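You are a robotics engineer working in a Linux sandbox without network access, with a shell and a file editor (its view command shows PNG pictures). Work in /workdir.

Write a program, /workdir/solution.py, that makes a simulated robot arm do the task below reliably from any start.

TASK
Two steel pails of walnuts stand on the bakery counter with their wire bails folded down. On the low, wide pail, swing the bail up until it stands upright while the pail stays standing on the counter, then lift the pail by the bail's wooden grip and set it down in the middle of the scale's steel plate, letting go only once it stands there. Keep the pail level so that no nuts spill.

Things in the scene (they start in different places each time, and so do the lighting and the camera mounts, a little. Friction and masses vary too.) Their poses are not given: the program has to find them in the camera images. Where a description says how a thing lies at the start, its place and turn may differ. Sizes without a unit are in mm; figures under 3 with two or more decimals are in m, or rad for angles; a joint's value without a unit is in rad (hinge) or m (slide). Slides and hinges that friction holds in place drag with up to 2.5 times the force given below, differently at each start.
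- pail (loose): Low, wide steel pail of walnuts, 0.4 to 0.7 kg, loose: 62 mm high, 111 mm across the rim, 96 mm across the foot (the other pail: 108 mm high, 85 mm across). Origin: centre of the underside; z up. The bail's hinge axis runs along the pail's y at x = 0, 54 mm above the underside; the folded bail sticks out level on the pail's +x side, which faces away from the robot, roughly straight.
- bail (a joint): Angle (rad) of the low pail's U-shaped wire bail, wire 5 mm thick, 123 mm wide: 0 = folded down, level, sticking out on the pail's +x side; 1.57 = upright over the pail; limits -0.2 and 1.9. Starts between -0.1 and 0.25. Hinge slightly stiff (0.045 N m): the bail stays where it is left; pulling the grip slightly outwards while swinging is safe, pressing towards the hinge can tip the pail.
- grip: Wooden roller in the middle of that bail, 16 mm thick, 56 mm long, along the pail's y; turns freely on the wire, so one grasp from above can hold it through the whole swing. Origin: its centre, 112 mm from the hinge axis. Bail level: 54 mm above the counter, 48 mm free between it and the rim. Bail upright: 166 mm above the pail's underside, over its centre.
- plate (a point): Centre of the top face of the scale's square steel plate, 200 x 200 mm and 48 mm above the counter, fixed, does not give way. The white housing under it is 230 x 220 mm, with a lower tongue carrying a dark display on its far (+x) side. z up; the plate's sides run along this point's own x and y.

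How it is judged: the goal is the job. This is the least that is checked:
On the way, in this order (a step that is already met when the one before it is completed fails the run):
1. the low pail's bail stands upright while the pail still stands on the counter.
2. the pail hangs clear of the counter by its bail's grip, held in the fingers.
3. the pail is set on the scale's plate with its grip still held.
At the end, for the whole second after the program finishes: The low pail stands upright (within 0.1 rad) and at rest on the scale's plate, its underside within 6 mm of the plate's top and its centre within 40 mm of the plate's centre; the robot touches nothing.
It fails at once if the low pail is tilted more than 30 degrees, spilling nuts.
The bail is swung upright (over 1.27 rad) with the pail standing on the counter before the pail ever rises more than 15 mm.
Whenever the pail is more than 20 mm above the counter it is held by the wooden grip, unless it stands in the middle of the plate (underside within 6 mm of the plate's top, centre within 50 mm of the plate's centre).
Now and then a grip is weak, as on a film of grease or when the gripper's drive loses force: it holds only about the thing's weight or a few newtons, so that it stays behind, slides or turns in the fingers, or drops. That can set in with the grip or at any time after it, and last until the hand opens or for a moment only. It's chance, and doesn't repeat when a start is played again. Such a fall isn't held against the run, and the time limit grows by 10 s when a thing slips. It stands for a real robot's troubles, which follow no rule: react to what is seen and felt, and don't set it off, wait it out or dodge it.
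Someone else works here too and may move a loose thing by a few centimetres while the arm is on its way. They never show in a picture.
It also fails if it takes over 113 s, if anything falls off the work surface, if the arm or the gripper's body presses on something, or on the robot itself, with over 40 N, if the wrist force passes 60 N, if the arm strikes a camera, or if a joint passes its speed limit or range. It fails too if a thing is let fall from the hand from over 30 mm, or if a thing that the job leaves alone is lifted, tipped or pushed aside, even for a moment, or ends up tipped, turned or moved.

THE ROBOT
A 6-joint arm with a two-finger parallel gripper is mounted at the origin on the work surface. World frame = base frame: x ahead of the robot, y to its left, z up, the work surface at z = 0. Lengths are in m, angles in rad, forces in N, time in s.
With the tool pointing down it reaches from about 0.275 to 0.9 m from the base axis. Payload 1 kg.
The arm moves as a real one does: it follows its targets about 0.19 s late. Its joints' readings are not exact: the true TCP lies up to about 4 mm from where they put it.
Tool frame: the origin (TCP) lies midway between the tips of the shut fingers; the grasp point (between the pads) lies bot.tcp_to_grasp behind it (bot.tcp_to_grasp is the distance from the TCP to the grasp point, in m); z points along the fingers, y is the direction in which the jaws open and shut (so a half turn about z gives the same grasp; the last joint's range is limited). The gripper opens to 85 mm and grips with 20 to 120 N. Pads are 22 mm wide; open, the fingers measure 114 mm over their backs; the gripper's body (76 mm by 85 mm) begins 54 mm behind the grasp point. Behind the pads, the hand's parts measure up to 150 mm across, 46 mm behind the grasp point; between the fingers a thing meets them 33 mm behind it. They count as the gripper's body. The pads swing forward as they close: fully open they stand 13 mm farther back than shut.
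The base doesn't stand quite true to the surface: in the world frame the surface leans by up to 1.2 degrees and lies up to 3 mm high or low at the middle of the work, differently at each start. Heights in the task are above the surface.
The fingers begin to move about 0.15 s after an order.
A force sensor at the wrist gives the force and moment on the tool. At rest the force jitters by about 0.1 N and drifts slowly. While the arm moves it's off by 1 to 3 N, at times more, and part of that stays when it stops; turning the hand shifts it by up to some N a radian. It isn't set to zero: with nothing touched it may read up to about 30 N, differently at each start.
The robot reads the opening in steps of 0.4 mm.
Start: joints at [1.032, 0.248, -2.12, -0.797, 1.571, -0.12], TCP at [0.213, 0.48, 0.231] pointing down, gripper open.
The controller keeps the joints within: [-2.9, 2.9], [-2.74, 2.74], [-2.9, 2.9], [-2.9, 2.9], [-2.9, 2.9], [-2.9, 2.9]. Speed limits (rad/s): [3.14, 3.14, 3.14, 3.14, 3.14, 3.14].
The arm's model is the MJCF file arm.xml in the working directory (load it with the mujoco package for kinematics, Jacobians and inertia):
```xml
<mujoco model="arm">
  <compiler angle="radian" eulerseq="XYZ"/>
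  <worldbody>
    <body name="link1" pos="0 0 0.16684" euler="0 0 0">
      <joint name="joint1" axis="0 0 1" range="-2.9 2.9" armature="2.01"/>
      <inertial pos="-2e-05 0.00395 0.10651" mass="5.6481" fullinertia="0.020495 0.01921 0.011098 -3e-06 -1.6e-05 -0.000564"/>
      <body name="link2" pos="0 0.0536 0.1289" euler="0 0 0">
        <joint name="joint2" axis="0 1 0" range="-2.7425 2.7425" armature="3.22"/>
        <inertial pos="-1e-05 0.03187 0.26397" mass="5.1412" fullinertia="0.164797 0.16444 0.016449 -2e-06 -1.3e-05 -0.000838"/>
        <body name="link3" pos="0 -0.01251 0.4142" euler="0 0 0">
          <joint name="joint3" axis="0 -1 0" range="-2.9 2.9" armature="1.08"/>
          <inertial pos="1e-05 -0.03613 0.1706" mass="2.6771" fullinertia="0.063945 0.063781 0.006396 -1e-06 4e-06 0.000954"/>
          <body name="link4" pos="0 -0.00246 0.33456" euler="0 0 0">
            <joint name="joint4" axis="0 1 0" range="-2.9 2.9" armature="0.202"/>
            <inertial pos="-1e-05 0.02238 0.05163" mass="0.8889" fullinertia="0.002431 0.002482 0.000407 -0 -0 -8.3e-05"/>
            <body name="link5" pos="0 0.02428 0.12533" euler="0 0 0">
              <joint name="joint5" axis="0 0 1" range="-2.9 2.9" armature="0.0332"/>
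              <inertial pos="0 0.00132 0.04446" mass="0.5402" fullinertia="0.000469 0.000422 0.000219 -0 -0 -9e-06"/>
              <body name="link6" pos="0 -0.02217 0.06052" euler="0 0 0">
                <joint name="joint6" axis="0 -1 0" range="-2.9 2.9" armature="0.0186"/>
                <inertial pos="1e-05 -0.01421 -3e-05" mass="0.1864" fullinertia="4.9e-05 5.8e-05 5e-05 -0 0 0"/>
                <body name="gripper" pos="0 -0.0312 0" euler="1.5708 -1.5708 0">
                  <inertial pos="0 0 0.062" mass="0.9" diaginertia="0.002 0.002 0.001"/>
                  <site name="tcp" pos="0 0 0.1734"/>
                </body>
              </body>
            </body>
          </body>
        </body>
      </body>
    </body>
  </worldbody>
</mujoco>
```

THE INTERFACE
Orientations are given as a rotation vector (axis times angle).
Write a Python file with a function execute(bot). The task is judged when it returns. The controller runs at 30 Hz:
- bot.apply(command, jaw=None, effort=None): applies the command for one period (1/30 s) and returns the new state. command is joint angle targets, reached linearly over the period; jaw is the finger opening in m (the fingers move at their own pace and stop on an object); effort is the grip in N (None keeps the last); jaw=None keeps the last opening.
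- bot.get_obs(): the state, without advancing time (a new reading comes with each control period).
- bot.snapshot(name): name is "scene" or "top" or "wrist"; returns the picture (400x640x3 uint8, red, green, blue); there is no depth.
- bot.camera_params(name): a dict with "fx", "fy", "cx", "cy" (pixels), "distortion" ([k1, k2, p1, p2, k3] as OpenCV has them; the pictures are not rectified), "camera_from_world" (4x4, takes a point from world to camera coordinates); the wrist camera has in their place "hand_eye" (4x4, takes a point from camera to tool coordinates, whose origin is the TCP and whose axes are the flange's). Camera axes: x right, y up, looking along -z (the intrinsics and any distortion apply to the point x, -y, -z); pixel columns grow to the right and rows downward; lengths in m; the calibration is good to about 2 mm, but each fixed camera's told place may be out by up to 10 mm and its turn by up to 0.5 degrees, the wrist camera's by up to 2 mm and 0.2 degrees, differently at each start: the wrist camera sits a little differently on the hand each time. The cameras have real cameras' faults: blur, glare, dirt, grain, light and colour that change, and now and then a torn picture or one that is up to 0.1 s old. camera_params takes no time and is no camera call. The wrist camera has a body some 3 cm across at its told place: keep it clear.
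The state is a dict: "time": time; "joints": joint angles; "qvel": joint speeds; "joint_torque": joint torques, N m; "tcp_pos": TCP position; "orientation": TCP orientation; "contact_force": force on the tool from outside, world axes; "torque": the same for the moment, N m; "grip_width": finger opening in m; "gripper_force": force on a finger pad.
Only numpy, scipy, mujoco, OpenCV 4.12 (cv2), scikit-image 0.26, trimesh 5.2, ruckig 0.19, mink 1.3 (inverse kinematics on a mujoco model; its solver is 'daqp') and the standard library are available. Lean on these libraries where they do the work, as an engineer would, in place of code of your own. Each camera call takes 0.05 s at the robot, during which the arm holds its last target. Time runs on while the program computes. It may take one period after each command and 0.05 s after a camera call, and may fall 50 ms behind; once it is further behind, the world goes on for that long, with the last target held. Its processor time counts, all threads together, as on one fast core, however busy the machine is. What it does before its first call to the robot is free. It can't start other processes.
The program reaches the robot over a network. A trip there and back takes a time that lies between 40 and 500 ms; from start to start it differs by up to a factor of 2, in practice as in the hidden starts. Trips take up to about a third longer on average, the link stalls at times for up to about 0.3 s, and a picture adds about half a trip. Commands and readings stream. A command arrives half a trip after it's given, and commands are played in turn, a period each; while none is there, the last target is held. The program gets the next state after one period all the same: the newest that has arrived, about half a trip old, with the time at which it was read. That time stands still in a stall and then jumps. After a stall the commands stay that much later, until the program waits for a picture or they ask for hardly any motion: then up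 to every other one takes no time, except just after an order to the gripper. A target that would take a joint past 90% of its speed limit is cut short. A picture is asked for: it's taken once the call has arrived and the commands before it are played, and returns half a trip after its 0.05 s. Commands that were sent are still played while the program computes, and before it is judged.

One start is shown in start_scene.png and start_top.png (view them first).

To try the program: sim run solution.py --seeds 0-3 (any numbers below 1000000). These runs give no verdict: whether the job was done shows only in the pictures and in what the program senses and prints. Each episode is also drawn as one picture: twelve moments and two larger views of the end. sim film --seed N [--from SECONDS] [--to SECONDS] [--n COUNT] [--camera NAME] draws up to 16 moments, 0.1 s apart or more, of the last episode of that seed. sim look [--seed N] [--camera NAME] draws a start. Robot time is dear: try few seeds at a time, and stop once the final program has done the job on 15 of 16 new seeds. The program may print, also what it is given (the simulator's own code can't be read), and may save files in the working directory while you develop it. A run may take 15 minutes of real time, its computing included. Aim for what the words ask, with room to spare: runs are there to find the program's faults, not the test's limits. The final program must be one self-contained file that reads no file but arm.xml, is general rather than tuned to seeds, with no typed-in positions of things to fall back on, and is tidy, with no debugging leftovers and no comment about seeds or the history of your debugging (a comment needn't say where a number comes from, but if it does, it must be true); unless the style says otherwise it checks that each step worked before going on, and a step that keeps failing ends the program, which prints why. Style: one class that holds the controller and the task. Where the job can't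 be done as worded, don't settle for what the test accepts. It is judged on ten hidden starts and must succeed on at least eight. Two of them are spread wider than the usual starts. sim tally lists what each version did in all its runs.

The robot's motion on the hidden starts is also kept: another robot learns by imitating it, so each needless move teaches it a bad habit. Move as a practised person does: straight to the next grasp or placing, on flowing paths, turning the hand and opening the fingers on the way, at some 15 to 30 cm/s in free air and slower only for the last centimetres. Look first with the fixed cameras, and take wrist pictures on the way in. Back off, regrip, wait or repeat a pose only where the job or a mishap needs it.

View /workdir/start_scene.png

View /workdir/start_top.png

```bash
cd /workdir; ls -la; sim --help; sim run --help; sim look --help; sim film --help; nproc; python -V
```

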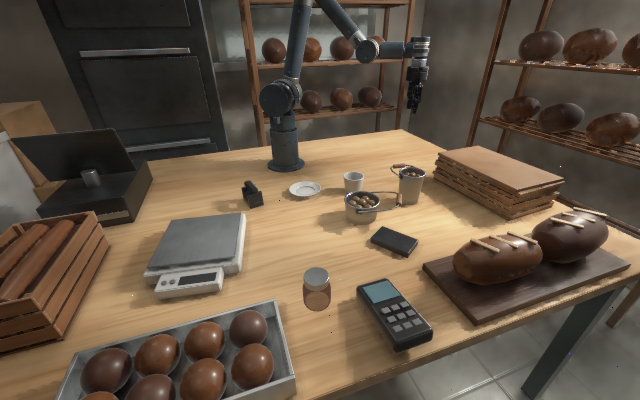

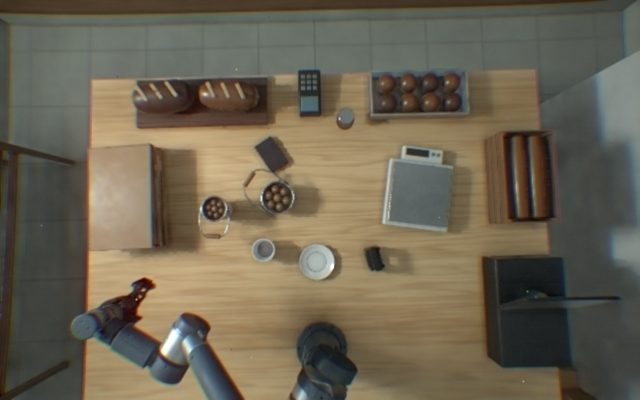

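```text
total 604
drwxr-xr-x  3 agent agent   4096 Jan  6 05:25 .
drwxr-xr-x 23 root  root    4096 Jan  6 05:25 ..
-rw-r--r--  1 agent agent   2079 Jan  1  1970 arm.xml
drwxr-xr-x  2 agent agent   4096 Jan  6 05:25 pics
-rw-r--r--  1 agent agent 328567 Jan  1  1970 start_scene.png
-rw-r--r--  1 agent agent 268027 Jan  1  1970 start_top.png
usage: sim [-h] {run,look,film,tally} ...

positional arguments:
  {run,look,film,tally}

options:
  -h, --help            show this help message and exit
usage: sim run [-h] [--seeds SEEDS] [--film] program

positional arguments:
  program

options:
  -h, --help     show this help message and exit
  --seeds SEEDS
  --film
usage: sim look [-h] [--seed SEED] [--camera CAMERA]

options:
  -h, --help       show this help message and exit
  --seed SEED
  --camera CAMERA
usage: sim film [-h] [--seed SEED] [--from START] [--to STOP] [--n N]
                [--camera CAMERA]

options:
  -h, --help       show this help message and exit
  --seed SEED
  --from START
  --to STOP
  --n N
  --camera CAMERA
4
Python 3.13.15
```

```bash
cd /workdir; for s in 1 2 3; do sim look --seed $s; done; sim look --seed 1 --camera wrist; ls -la pics; python -c "import cv2,mink,ruckig,matplotlib"
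```

```text
picture: /workdir/pics/look_1.png
picture: /workdir/pics/look_2.png
picture: /workdir/pics/look_3.png
picture: /workdir/pics/look_4.png
total 1308
drwxr-xr-x 2 agent agent   4096 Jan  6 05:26 .
drwxr-xr-x 3 agent agent   4096 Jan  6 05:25 ..
-rw-r--r-- 1 agent agent 323379 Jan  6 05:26 look_1.png
-rw-r--r-- 1 agent agent 336786 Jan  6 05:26 look_2.png
-rw-r--r-- 1 agent agent 334901 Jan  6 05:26 look_3.png
-rw-r--r-- 1 agent agent 328819 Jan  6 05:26 look_4.png
Traceback (most recent call last):
  File "<string>", line 1, in <module>
    import cv2,mink,ruckig,matplotlib
ModuleNotFoundError: No module named 'matplotlib'
```

View /workdir/pics/look_1.png

View /workdir/pics/look_2.png

View /workdir/pics/look_4.png

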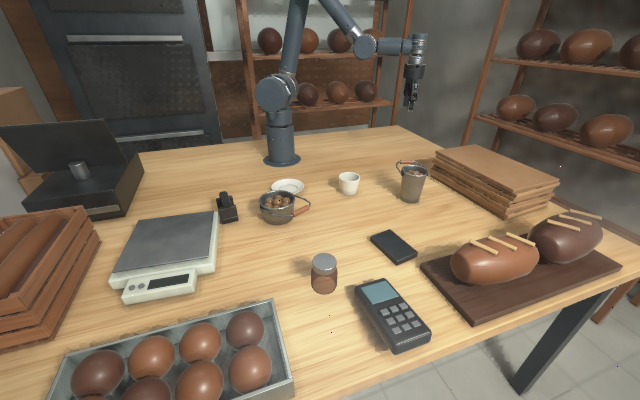

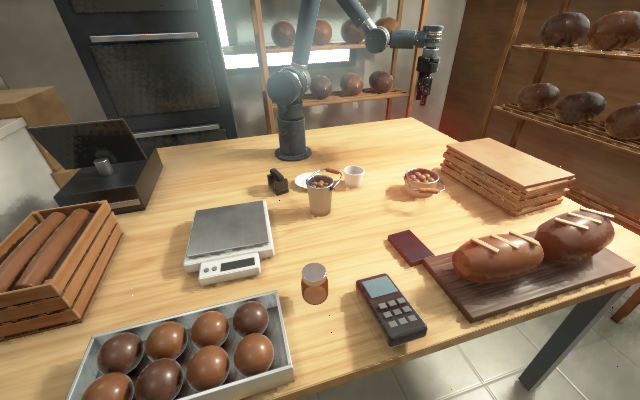

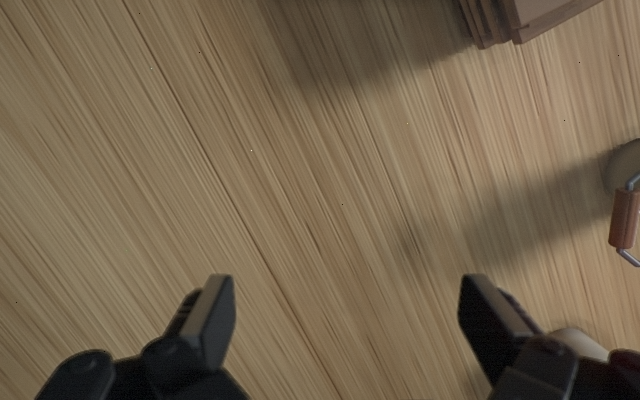

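```bash
cd /workdir; mkdir -p dev data; cat > dev/cap.py <<'E'
import numpy as np, pickle, time, os
def execute(bot):
    d={'obs':bot.get_obs(),'t2g':bot.tcp_to_grasp}
    for n in ('top','scene','wrist'):
        d[n]=bot.snapshot(n); d[n+'_p']=bot.camera_params(n); print(n,bot.get_obs()['time'])
    k=len([f for f in os.listdir('data') if f.startswith('cap')])
    pickle.dump(d,open('data/cap_%d.pkl'%time.time_ns(),'wb'))
    np.set_printoptions(precision=4,suppress=True)
    print({k:v for k,v in d.items() if k not in('top','scene','wrist')})
    print([a for a in dir(bot) if not a.startswith('_')])
E
time sim run dev/cap.py --seeds 0-3; ls data pics
```

```text
seed 0: ran (3.33 s)
  peaks (forces smoothed over 0.04 s; joint_speed as a share of its limit): {'wrist_N': 0.63, 'joint_speed': 0.01}
  printed:
    top 0.4917
    scene 1.1833
    wrist 1.8417
    {'obs': {'time': 0.0, 'joints': array([ 1.0319,  0.2534, -2.1268, -0.7909,  1.5708, -0.1201]), 'qvel': array([-0.0013,  0.0142, -0.0216,  0.0178, -0.0033, -0.0005]), 'joint_torque': array([ -0.0657, -21.3325,  11.9598,  -3.4216,  -0.0053,   0.0051]), 'tcp_pos': array([0.2109, 0.4754, 0.2244]), 'orientation': array([ 2.6278,  1.7068, -0.026 ]), 'contact_force': array([ 2.6881,  5.1709, -8.6615]), 'torque': array([ 0.1256, -0.1593, -0.0553]), 'gripper_force': 0.0, 'grip_width': 0.08523800000000001}, 't2g': 0.0187, 'top_p': {'fx': 355.4888888888889, 'fy': 355.4888888888889, 'cx': 319.5, 'cy': 199.5, 'distortion': array([-0.05,  0.06,  0.  ,  0.  ,  0.  ]), 'camera_from_world': array([[-0.0102, -0.9999, -0.0093, -0.0089],
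           [ 0.9966, -0.0109,  0.0816, -0.5106],
           [-0.0817, -0.0084,  0.9966, -1.1796],
           [ 0.    ,  0.    ,  0.    ,  1.    ]])}, 'scene_p': {'fx': 275.22222222222223, 'fy': 275.22222222222223, 'cx': 319.5, 'cy': 199.5, 'distortion': array([-0.0033,  0.0014,  0.    ,  0.    ,  0.    ]), 'camera_from_world': array([[ 0.2954,  0.9552,  0.0173, -0.1452],
           [-0.5335,  0.15  ,  0.8324,  0.198 ],
           [ 0.7925, -0.2551,  0.5539, -1.2603],
           [ 0.    ,  0.    ,  0.    ,  1.    ]])}, 'wrist_p': {'fx': 393.31, 'fy': 392.83, 'cx': 320.57, 'cy': 199.16, 'distortion': array([-0.0532,  0.0651, -0.0001,  0.0002, -0.0228]), 'hand_eye': array([[-0.0011,  0.95  ,  0.3123,  0.0806],
           [ 1.    ,  0.0013, -0.0002, -0.0096],
           [-0.0006,  0.3123, -0.95  , -0.1423],
           [ 0.    ,  0.    ,  0.    ,  1.    ]])}}
    ['PlanningError', 'apply', 'camera_params', 'get_obs', 'snapshot', 'tcp_to_grasp']
seed 1: ran (3.62 s)
  peaks (forces smoothed over 0.04 s; joint_speed as a share of its limit): {'wrist_N': 0.63, 'joint_speed': 0.01}
  printed:
    top 0.5167
    scene 1.35
    wrist 2.025
    {'obs': {'time': 0.0, 'joints': array([ 1.0321,  0.2532, -2.1269, -0.7909,  1.5709, -0.1201]), 'qvel': array([-0.0019,  0.0148, -0.0218,  0.0199, -0.0004,  0.0011]), 'joint_torque': array([ -0.337 , -20.8941,  12.1543,  -3.443 ,   0.0011,   0.0118]), 'tcp_pos': array([0.2109, 0.4754, 0.2244]), 'orientation': array([ 2.6277,  1.7069, -0.026 ]), 'contact_force': array([ 0.7712, -4.9265, -2.2334]), 'torque': array([-0.0466,  0.0253, -0.06  ]), 'gripper_force': 0.0, 'grip_width': 0.08523800000000001}, 't2g': 0.0187, 'top_p': {'fx': 355.4888888888889, 'fy': 355.4888888888889, 'cx': 319.5, 'cy': 199.5, 'distortion': array([-0.05,  0.06,  0.  ,  0.  ,  0.  ]), 'camera_from_world': array([[-0.0201, -0.9998, -0.0037,  0.0154],
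           [ 0.9969, -0.0203,  0.0755, -0.5019],
           [-0.0755, -0.0022,  0.9971, -1.1994],
           [ 0.    ,  0.    ,  0.    ,  1.    ]])}, 'scene_p': {'fx': 275.22222222222223, 'fy': 275.22222222222223, 'cx': 319.5, 'cy': 199.5, 'distortion': array([-0.0033,  0.0014,  0.    ,  0.    ,  0.    ]), 'camera_from_world': array([[ 0.3303,  0.9439,  0.0037, -0.1713],
           [-0.484 ,  0.166 ,  0.8592,  0.1842],
           [ 0.8103, -0.2856,  0.5117, -1.2513],
           [ 0.    ,  0.    ,  0.    ,  1.    ]])}, 'wrist_p': {'fx': 393.31, 'fy': 392.83, 'cx': 320.57, 'cy': 199.16, 'distortion': array([-0.0532,  0.0651, -0.0001,  0.0002, -0.0228]), 'hand_eye': array([[-0.0011,  0.95  ,  0.3123,  0.0806],
           [ 1.    ,  0.0013, -0.0002, -0.0096],
           [-0.0006,  0.3123, -0.95  , -0.1423],
           [ 0.    ,  0.    ,  0.    ,  1.    ]])}}
    ['PlanningError', 'apply', 'camera_params', 'get_obs', 'snapshot', 'tcp_to_grasp']
seed 2: ran (3.59 s)
  peaks (forces smoothed over 0.04 s; joint_speed as a share of its limit): {'wrist_N': 0.64, 'joint_speed': 0.01}
  printed:
    top 0.55
    scene 1.3
    wrist 2.05
    {'obs': {'time': 0.0, 'joints': array([ 1.0319,  0.2534, -2.1267, -0.7909,  1.5708, -0.1201]), 'qvel': array([-0.0024,  0.0144, -0.0199,  0.0206, -0.0008, -0.0008]), 'joint_torque': array([  0.0012, -21.4653,  11.9151,  -3.4166,   0.0062,  -0.0091]), 'tcp_pos': array([0.211 , 0.4754, 0.2244]), 'orientation': array([ 2.6278,  1.7067, -0.026 ]), 'contact_force': array([-0.2009, -1.8798, -7.4323]), 'torque': array([ 0.0709,  0.099 , -0.0258]), 'gripper_force': 0.0, 'grip_width': 0.08523800000000001}, 't2g': 0.0187, 'top_p': {'fx': 355.4888888888889, 'fy': 355.4888888888889, 'cx': 319.5, 'cy': 199.5, 'distortion': array([-0.05,  0.06,  0.  ,  0.  ,  0.  ]), 'camera_from_world': array([[ 0.0139, -0.9998,  0.0112, -0.0204],
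           [ 0.9956,  0.0148,  0.0925, -0.5133],
           [-0.0927,  0.0098,  0.9956, -1.199 ],
           [ 0.    ,  0.    ,  0.    ,  1.    ]])}, 'scene_p': {'fx': 275.22222222222223, 'fy': 275.22222222222223, 'cx': 319.5, 'cy': 199.5, 'distortion': array([-0.0033,  0.0014,  0.    ,  0.    ,  0.    ]), 'camera_from_world': array([[ 0.2798,  0.9601, -0.0023, -0.1281],
           [-0.5284,  0.1559,  0.8345,  0.2156],
           [ 0.8016, -0.2323,  0.5509, -1.2645],
           [ 0.    ,  0.    ,  0.    ,  1.    ]])}, 'wrist_p': {'fx': 393.31, 'fy': 392.83, 'cx': 320.57, 'cy': 199.16, 'distortion': array([-0.0532,  0.0651, -0.0001,  0.0002, -0.0228]), 'hand_eye': array([[-0.0011,  0.95  ,  0.3123,  0.0806],
           [ 1.    ,  0.0013, -0.0002, -0.0096],
           [-0.0006,  0.3123, -0.95  , -0.1423],
           [ 0.    ,  0.    ,  0.    ,  1.    ]])}}
    ['PlanningError', 'apply', 'camera_params', 'get_obs', 'snapshot', 'tcp_to_grasp']
seed 3: ran (3.88 s)
  peaks (forces smoothed over 0.04 s; joint_speed as a share of its limit): {'wrist_N': 0.62, 'joint_speed': 0.01}
  printed:
    top 0.6083
    scene 1.4167
    wrist 2.3
    {'obs': {'time': 0.0, 'joints': array([ 1.0318,  0.2534, -2.1267, -0.7909,  1.5707, -0.1201]), 'qvel': array([-0.0026,  0.0152, -0.0203,  0.0186, -0.0027, -0.0002]), 'joint_torque': array([  0.3566, -21.5131,  11.9065,  -3.3977,   0.0217,  -0.0018]), 'tcp_pos': array([0.211 , 0.4754, 0.2244]), 'orientation': array([ 2.6278,  1.7065, -0.0259]), 'contact_force': array([ 2.4398, -0.007 ,  0.2333]), 'torque': array([-0.0048, -0.0316, -0.0113]), 'gripper_force': 0.0, 'grip_width': 0.08523800000000001}, 't2g': 0.0187, 'top_p': {'fx': 355.4888888888889, 'fy': 355.4888888888889, 'cx': 319.5, 'cy': 199.5, 'distortion': array([-0.05,  0.06,  0.  ,  0.  ,  0.  ]), 'camera_from_world': array([[ 0.0237, -0.9996, -0.0118, -0.0022],
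           [ 0.9968,  0.0227,  0.0773, -0.4867],
           [-0.077 , -0.0136,  0.9969, -1.2043],
           [ 0.    ,  0.    ,  0.    ,  1.    ]])}, 'scene_p': {'fx': 275.22222222222223, 'fy': 275.22222222222223, 'cx': 319.5, 'cy': 199.5, 'distortion': array([-0.0033,  0.0014,  0.    ,  0.    ,  0.    ]), 'camera_from_world': array([[ 0.2932,  0.9561,  0.0042, -0.1356],
           [-0.544 ,  0.1632,  0.8231,  0.2284],
           [ 0.7862, -0.2436,  0.5679, -1.2608],
           [ 0.    ,  0.    ,  0.    ,  1.    ]])}, 'wrist_p': {'fx': 393.31, 'fy': 392.83, 'cx': 320.57, 'cy': 199.16, 'distortion': array([-0.0532,  0.0651, -0.0001,  0.0002, -0.0228]), 'hand_eye': array([[-0.0011,  0.95  ,  0.3123,  0.0806],
           [ 1.    ,  0.0013, -0.0002, -0.0096],
           [-0.0006,  0.3123, -0.95  , -0.1423],
           [ 0.    ,  0.    ,  0.    ,  1.    ]])}}
    ['PlanningError', 'apply', 'camera_params', 'get_obs', 'snapshot', 'tcp_to_grasp']
4 run
data:
cap_1799213197548027924.pkl
cap_1799213197572877942.pkl
cap_1799213197611579330.pkl
cap_1799213198000945398.pkl

pics:
look_1.png
look_2.png
look_3.png
look_4.png

real	0m4.050s
user	0m0.023s
sys	0m0.004s
```

```bash
cd /workdir; mkdir -p looks; time (for s in $(seq 0 39); do for c in top scene; do f=$(sim look --seed $s --camera $c | sed 's/picture: //'); mv $f looks/${c}_$s.png; done; done); python -c "
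import cv2,numpy as np
for k in range(2):
  ims=[cv2.imread(f'looks/top_{s}.png')[100:320,140:520] for s in range(20*k,20*k+20)]
  cv2.imwrite(f'pics/m{k}.png',np.vstack([np.hstack(ims[i*4:i*4+4]) for i in range(5)]))
"
```

View /workdir/pics/m0.png

View /workdir/pics/m1.png

```text

real	1m32.863s
user	0m1.979s
sys	0m0.549s
```

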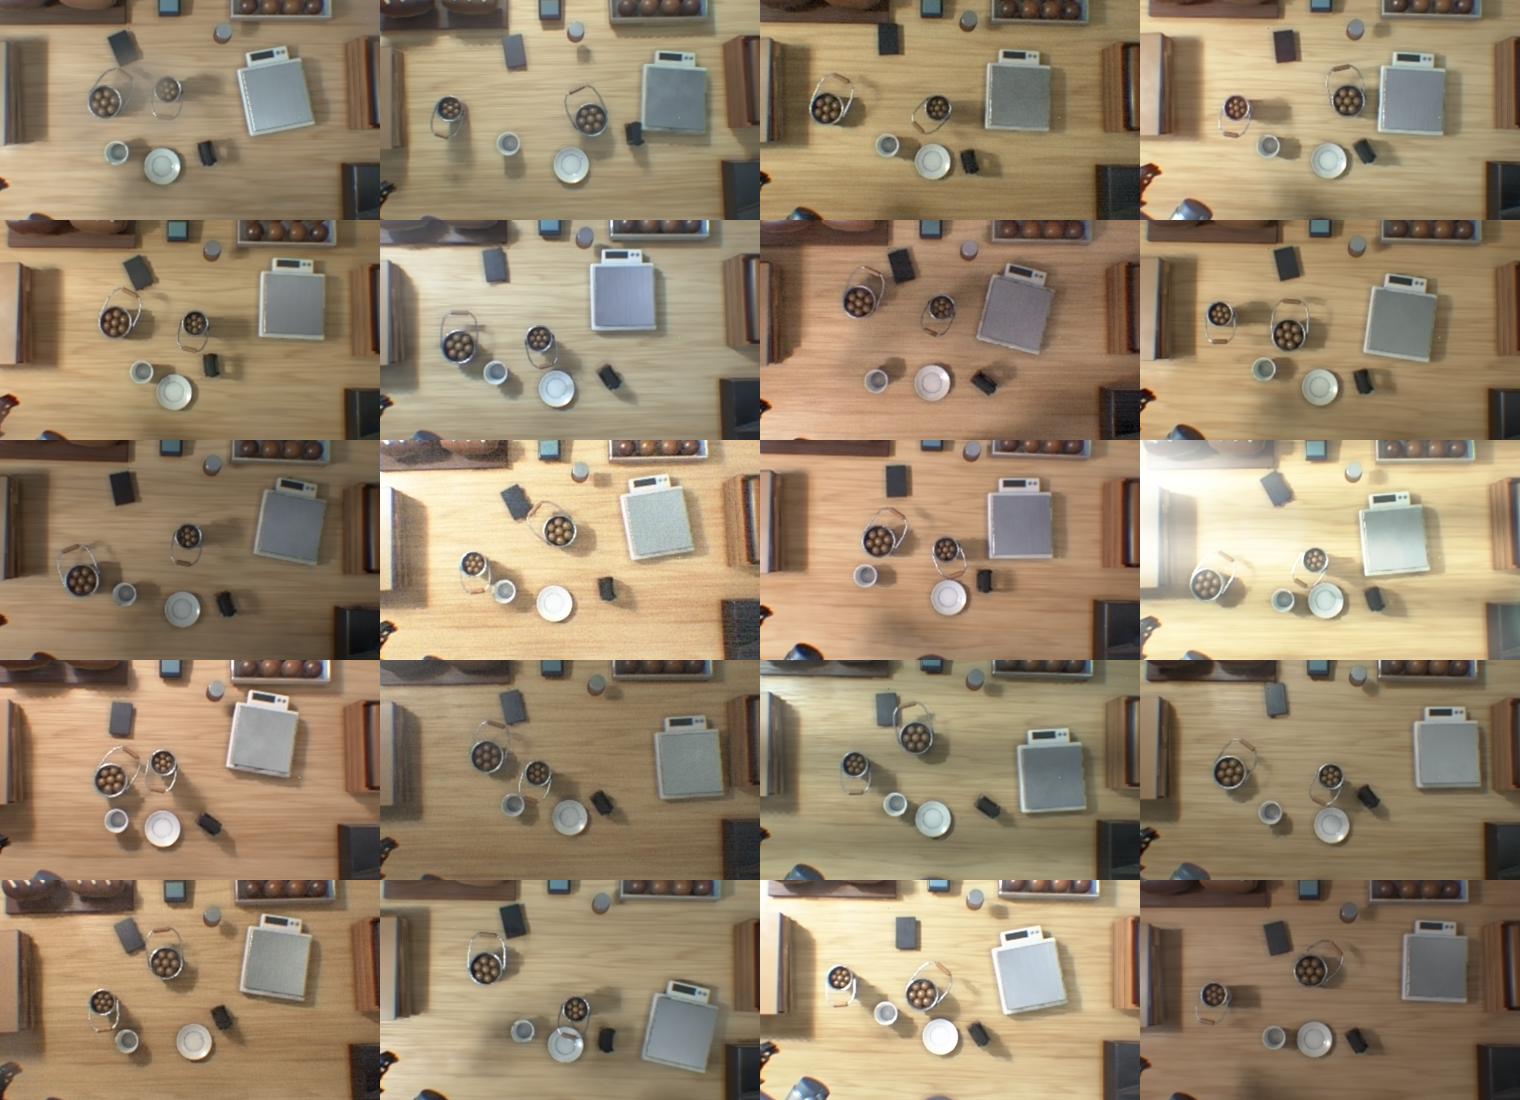

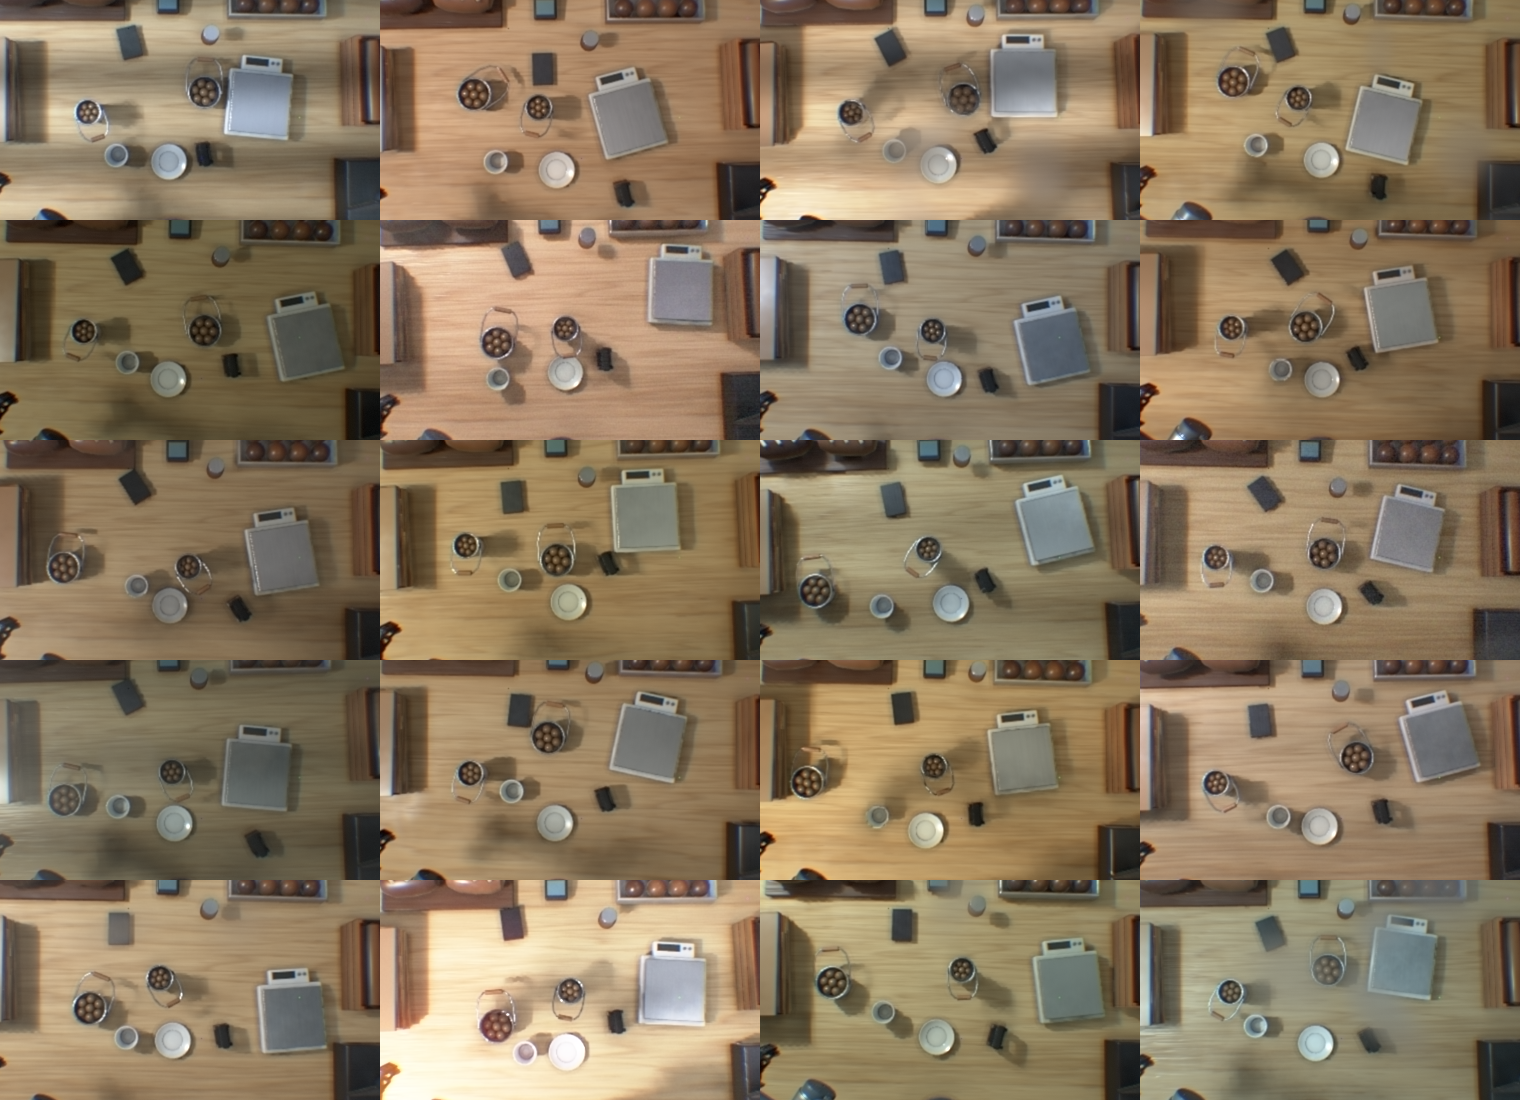

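```bash
cd /workdir; python -c "
import cv2,numpy as np
ims=[cv2.resize(cv2.imread(f'looks/top_{s}.png')[130:270,180:480],None,fx=2.6,fy=2.6,interpolation=cv2.INTER_CUBIC) for s in (0,4,9,11,13,22,37,39)]
cv2.imwrite(f'pics/m0.png',np.vstack([np.hstack(ims[i*2:i*2+2]) for i in range(4)]))
"
```

View /workdir/pics/m0.png

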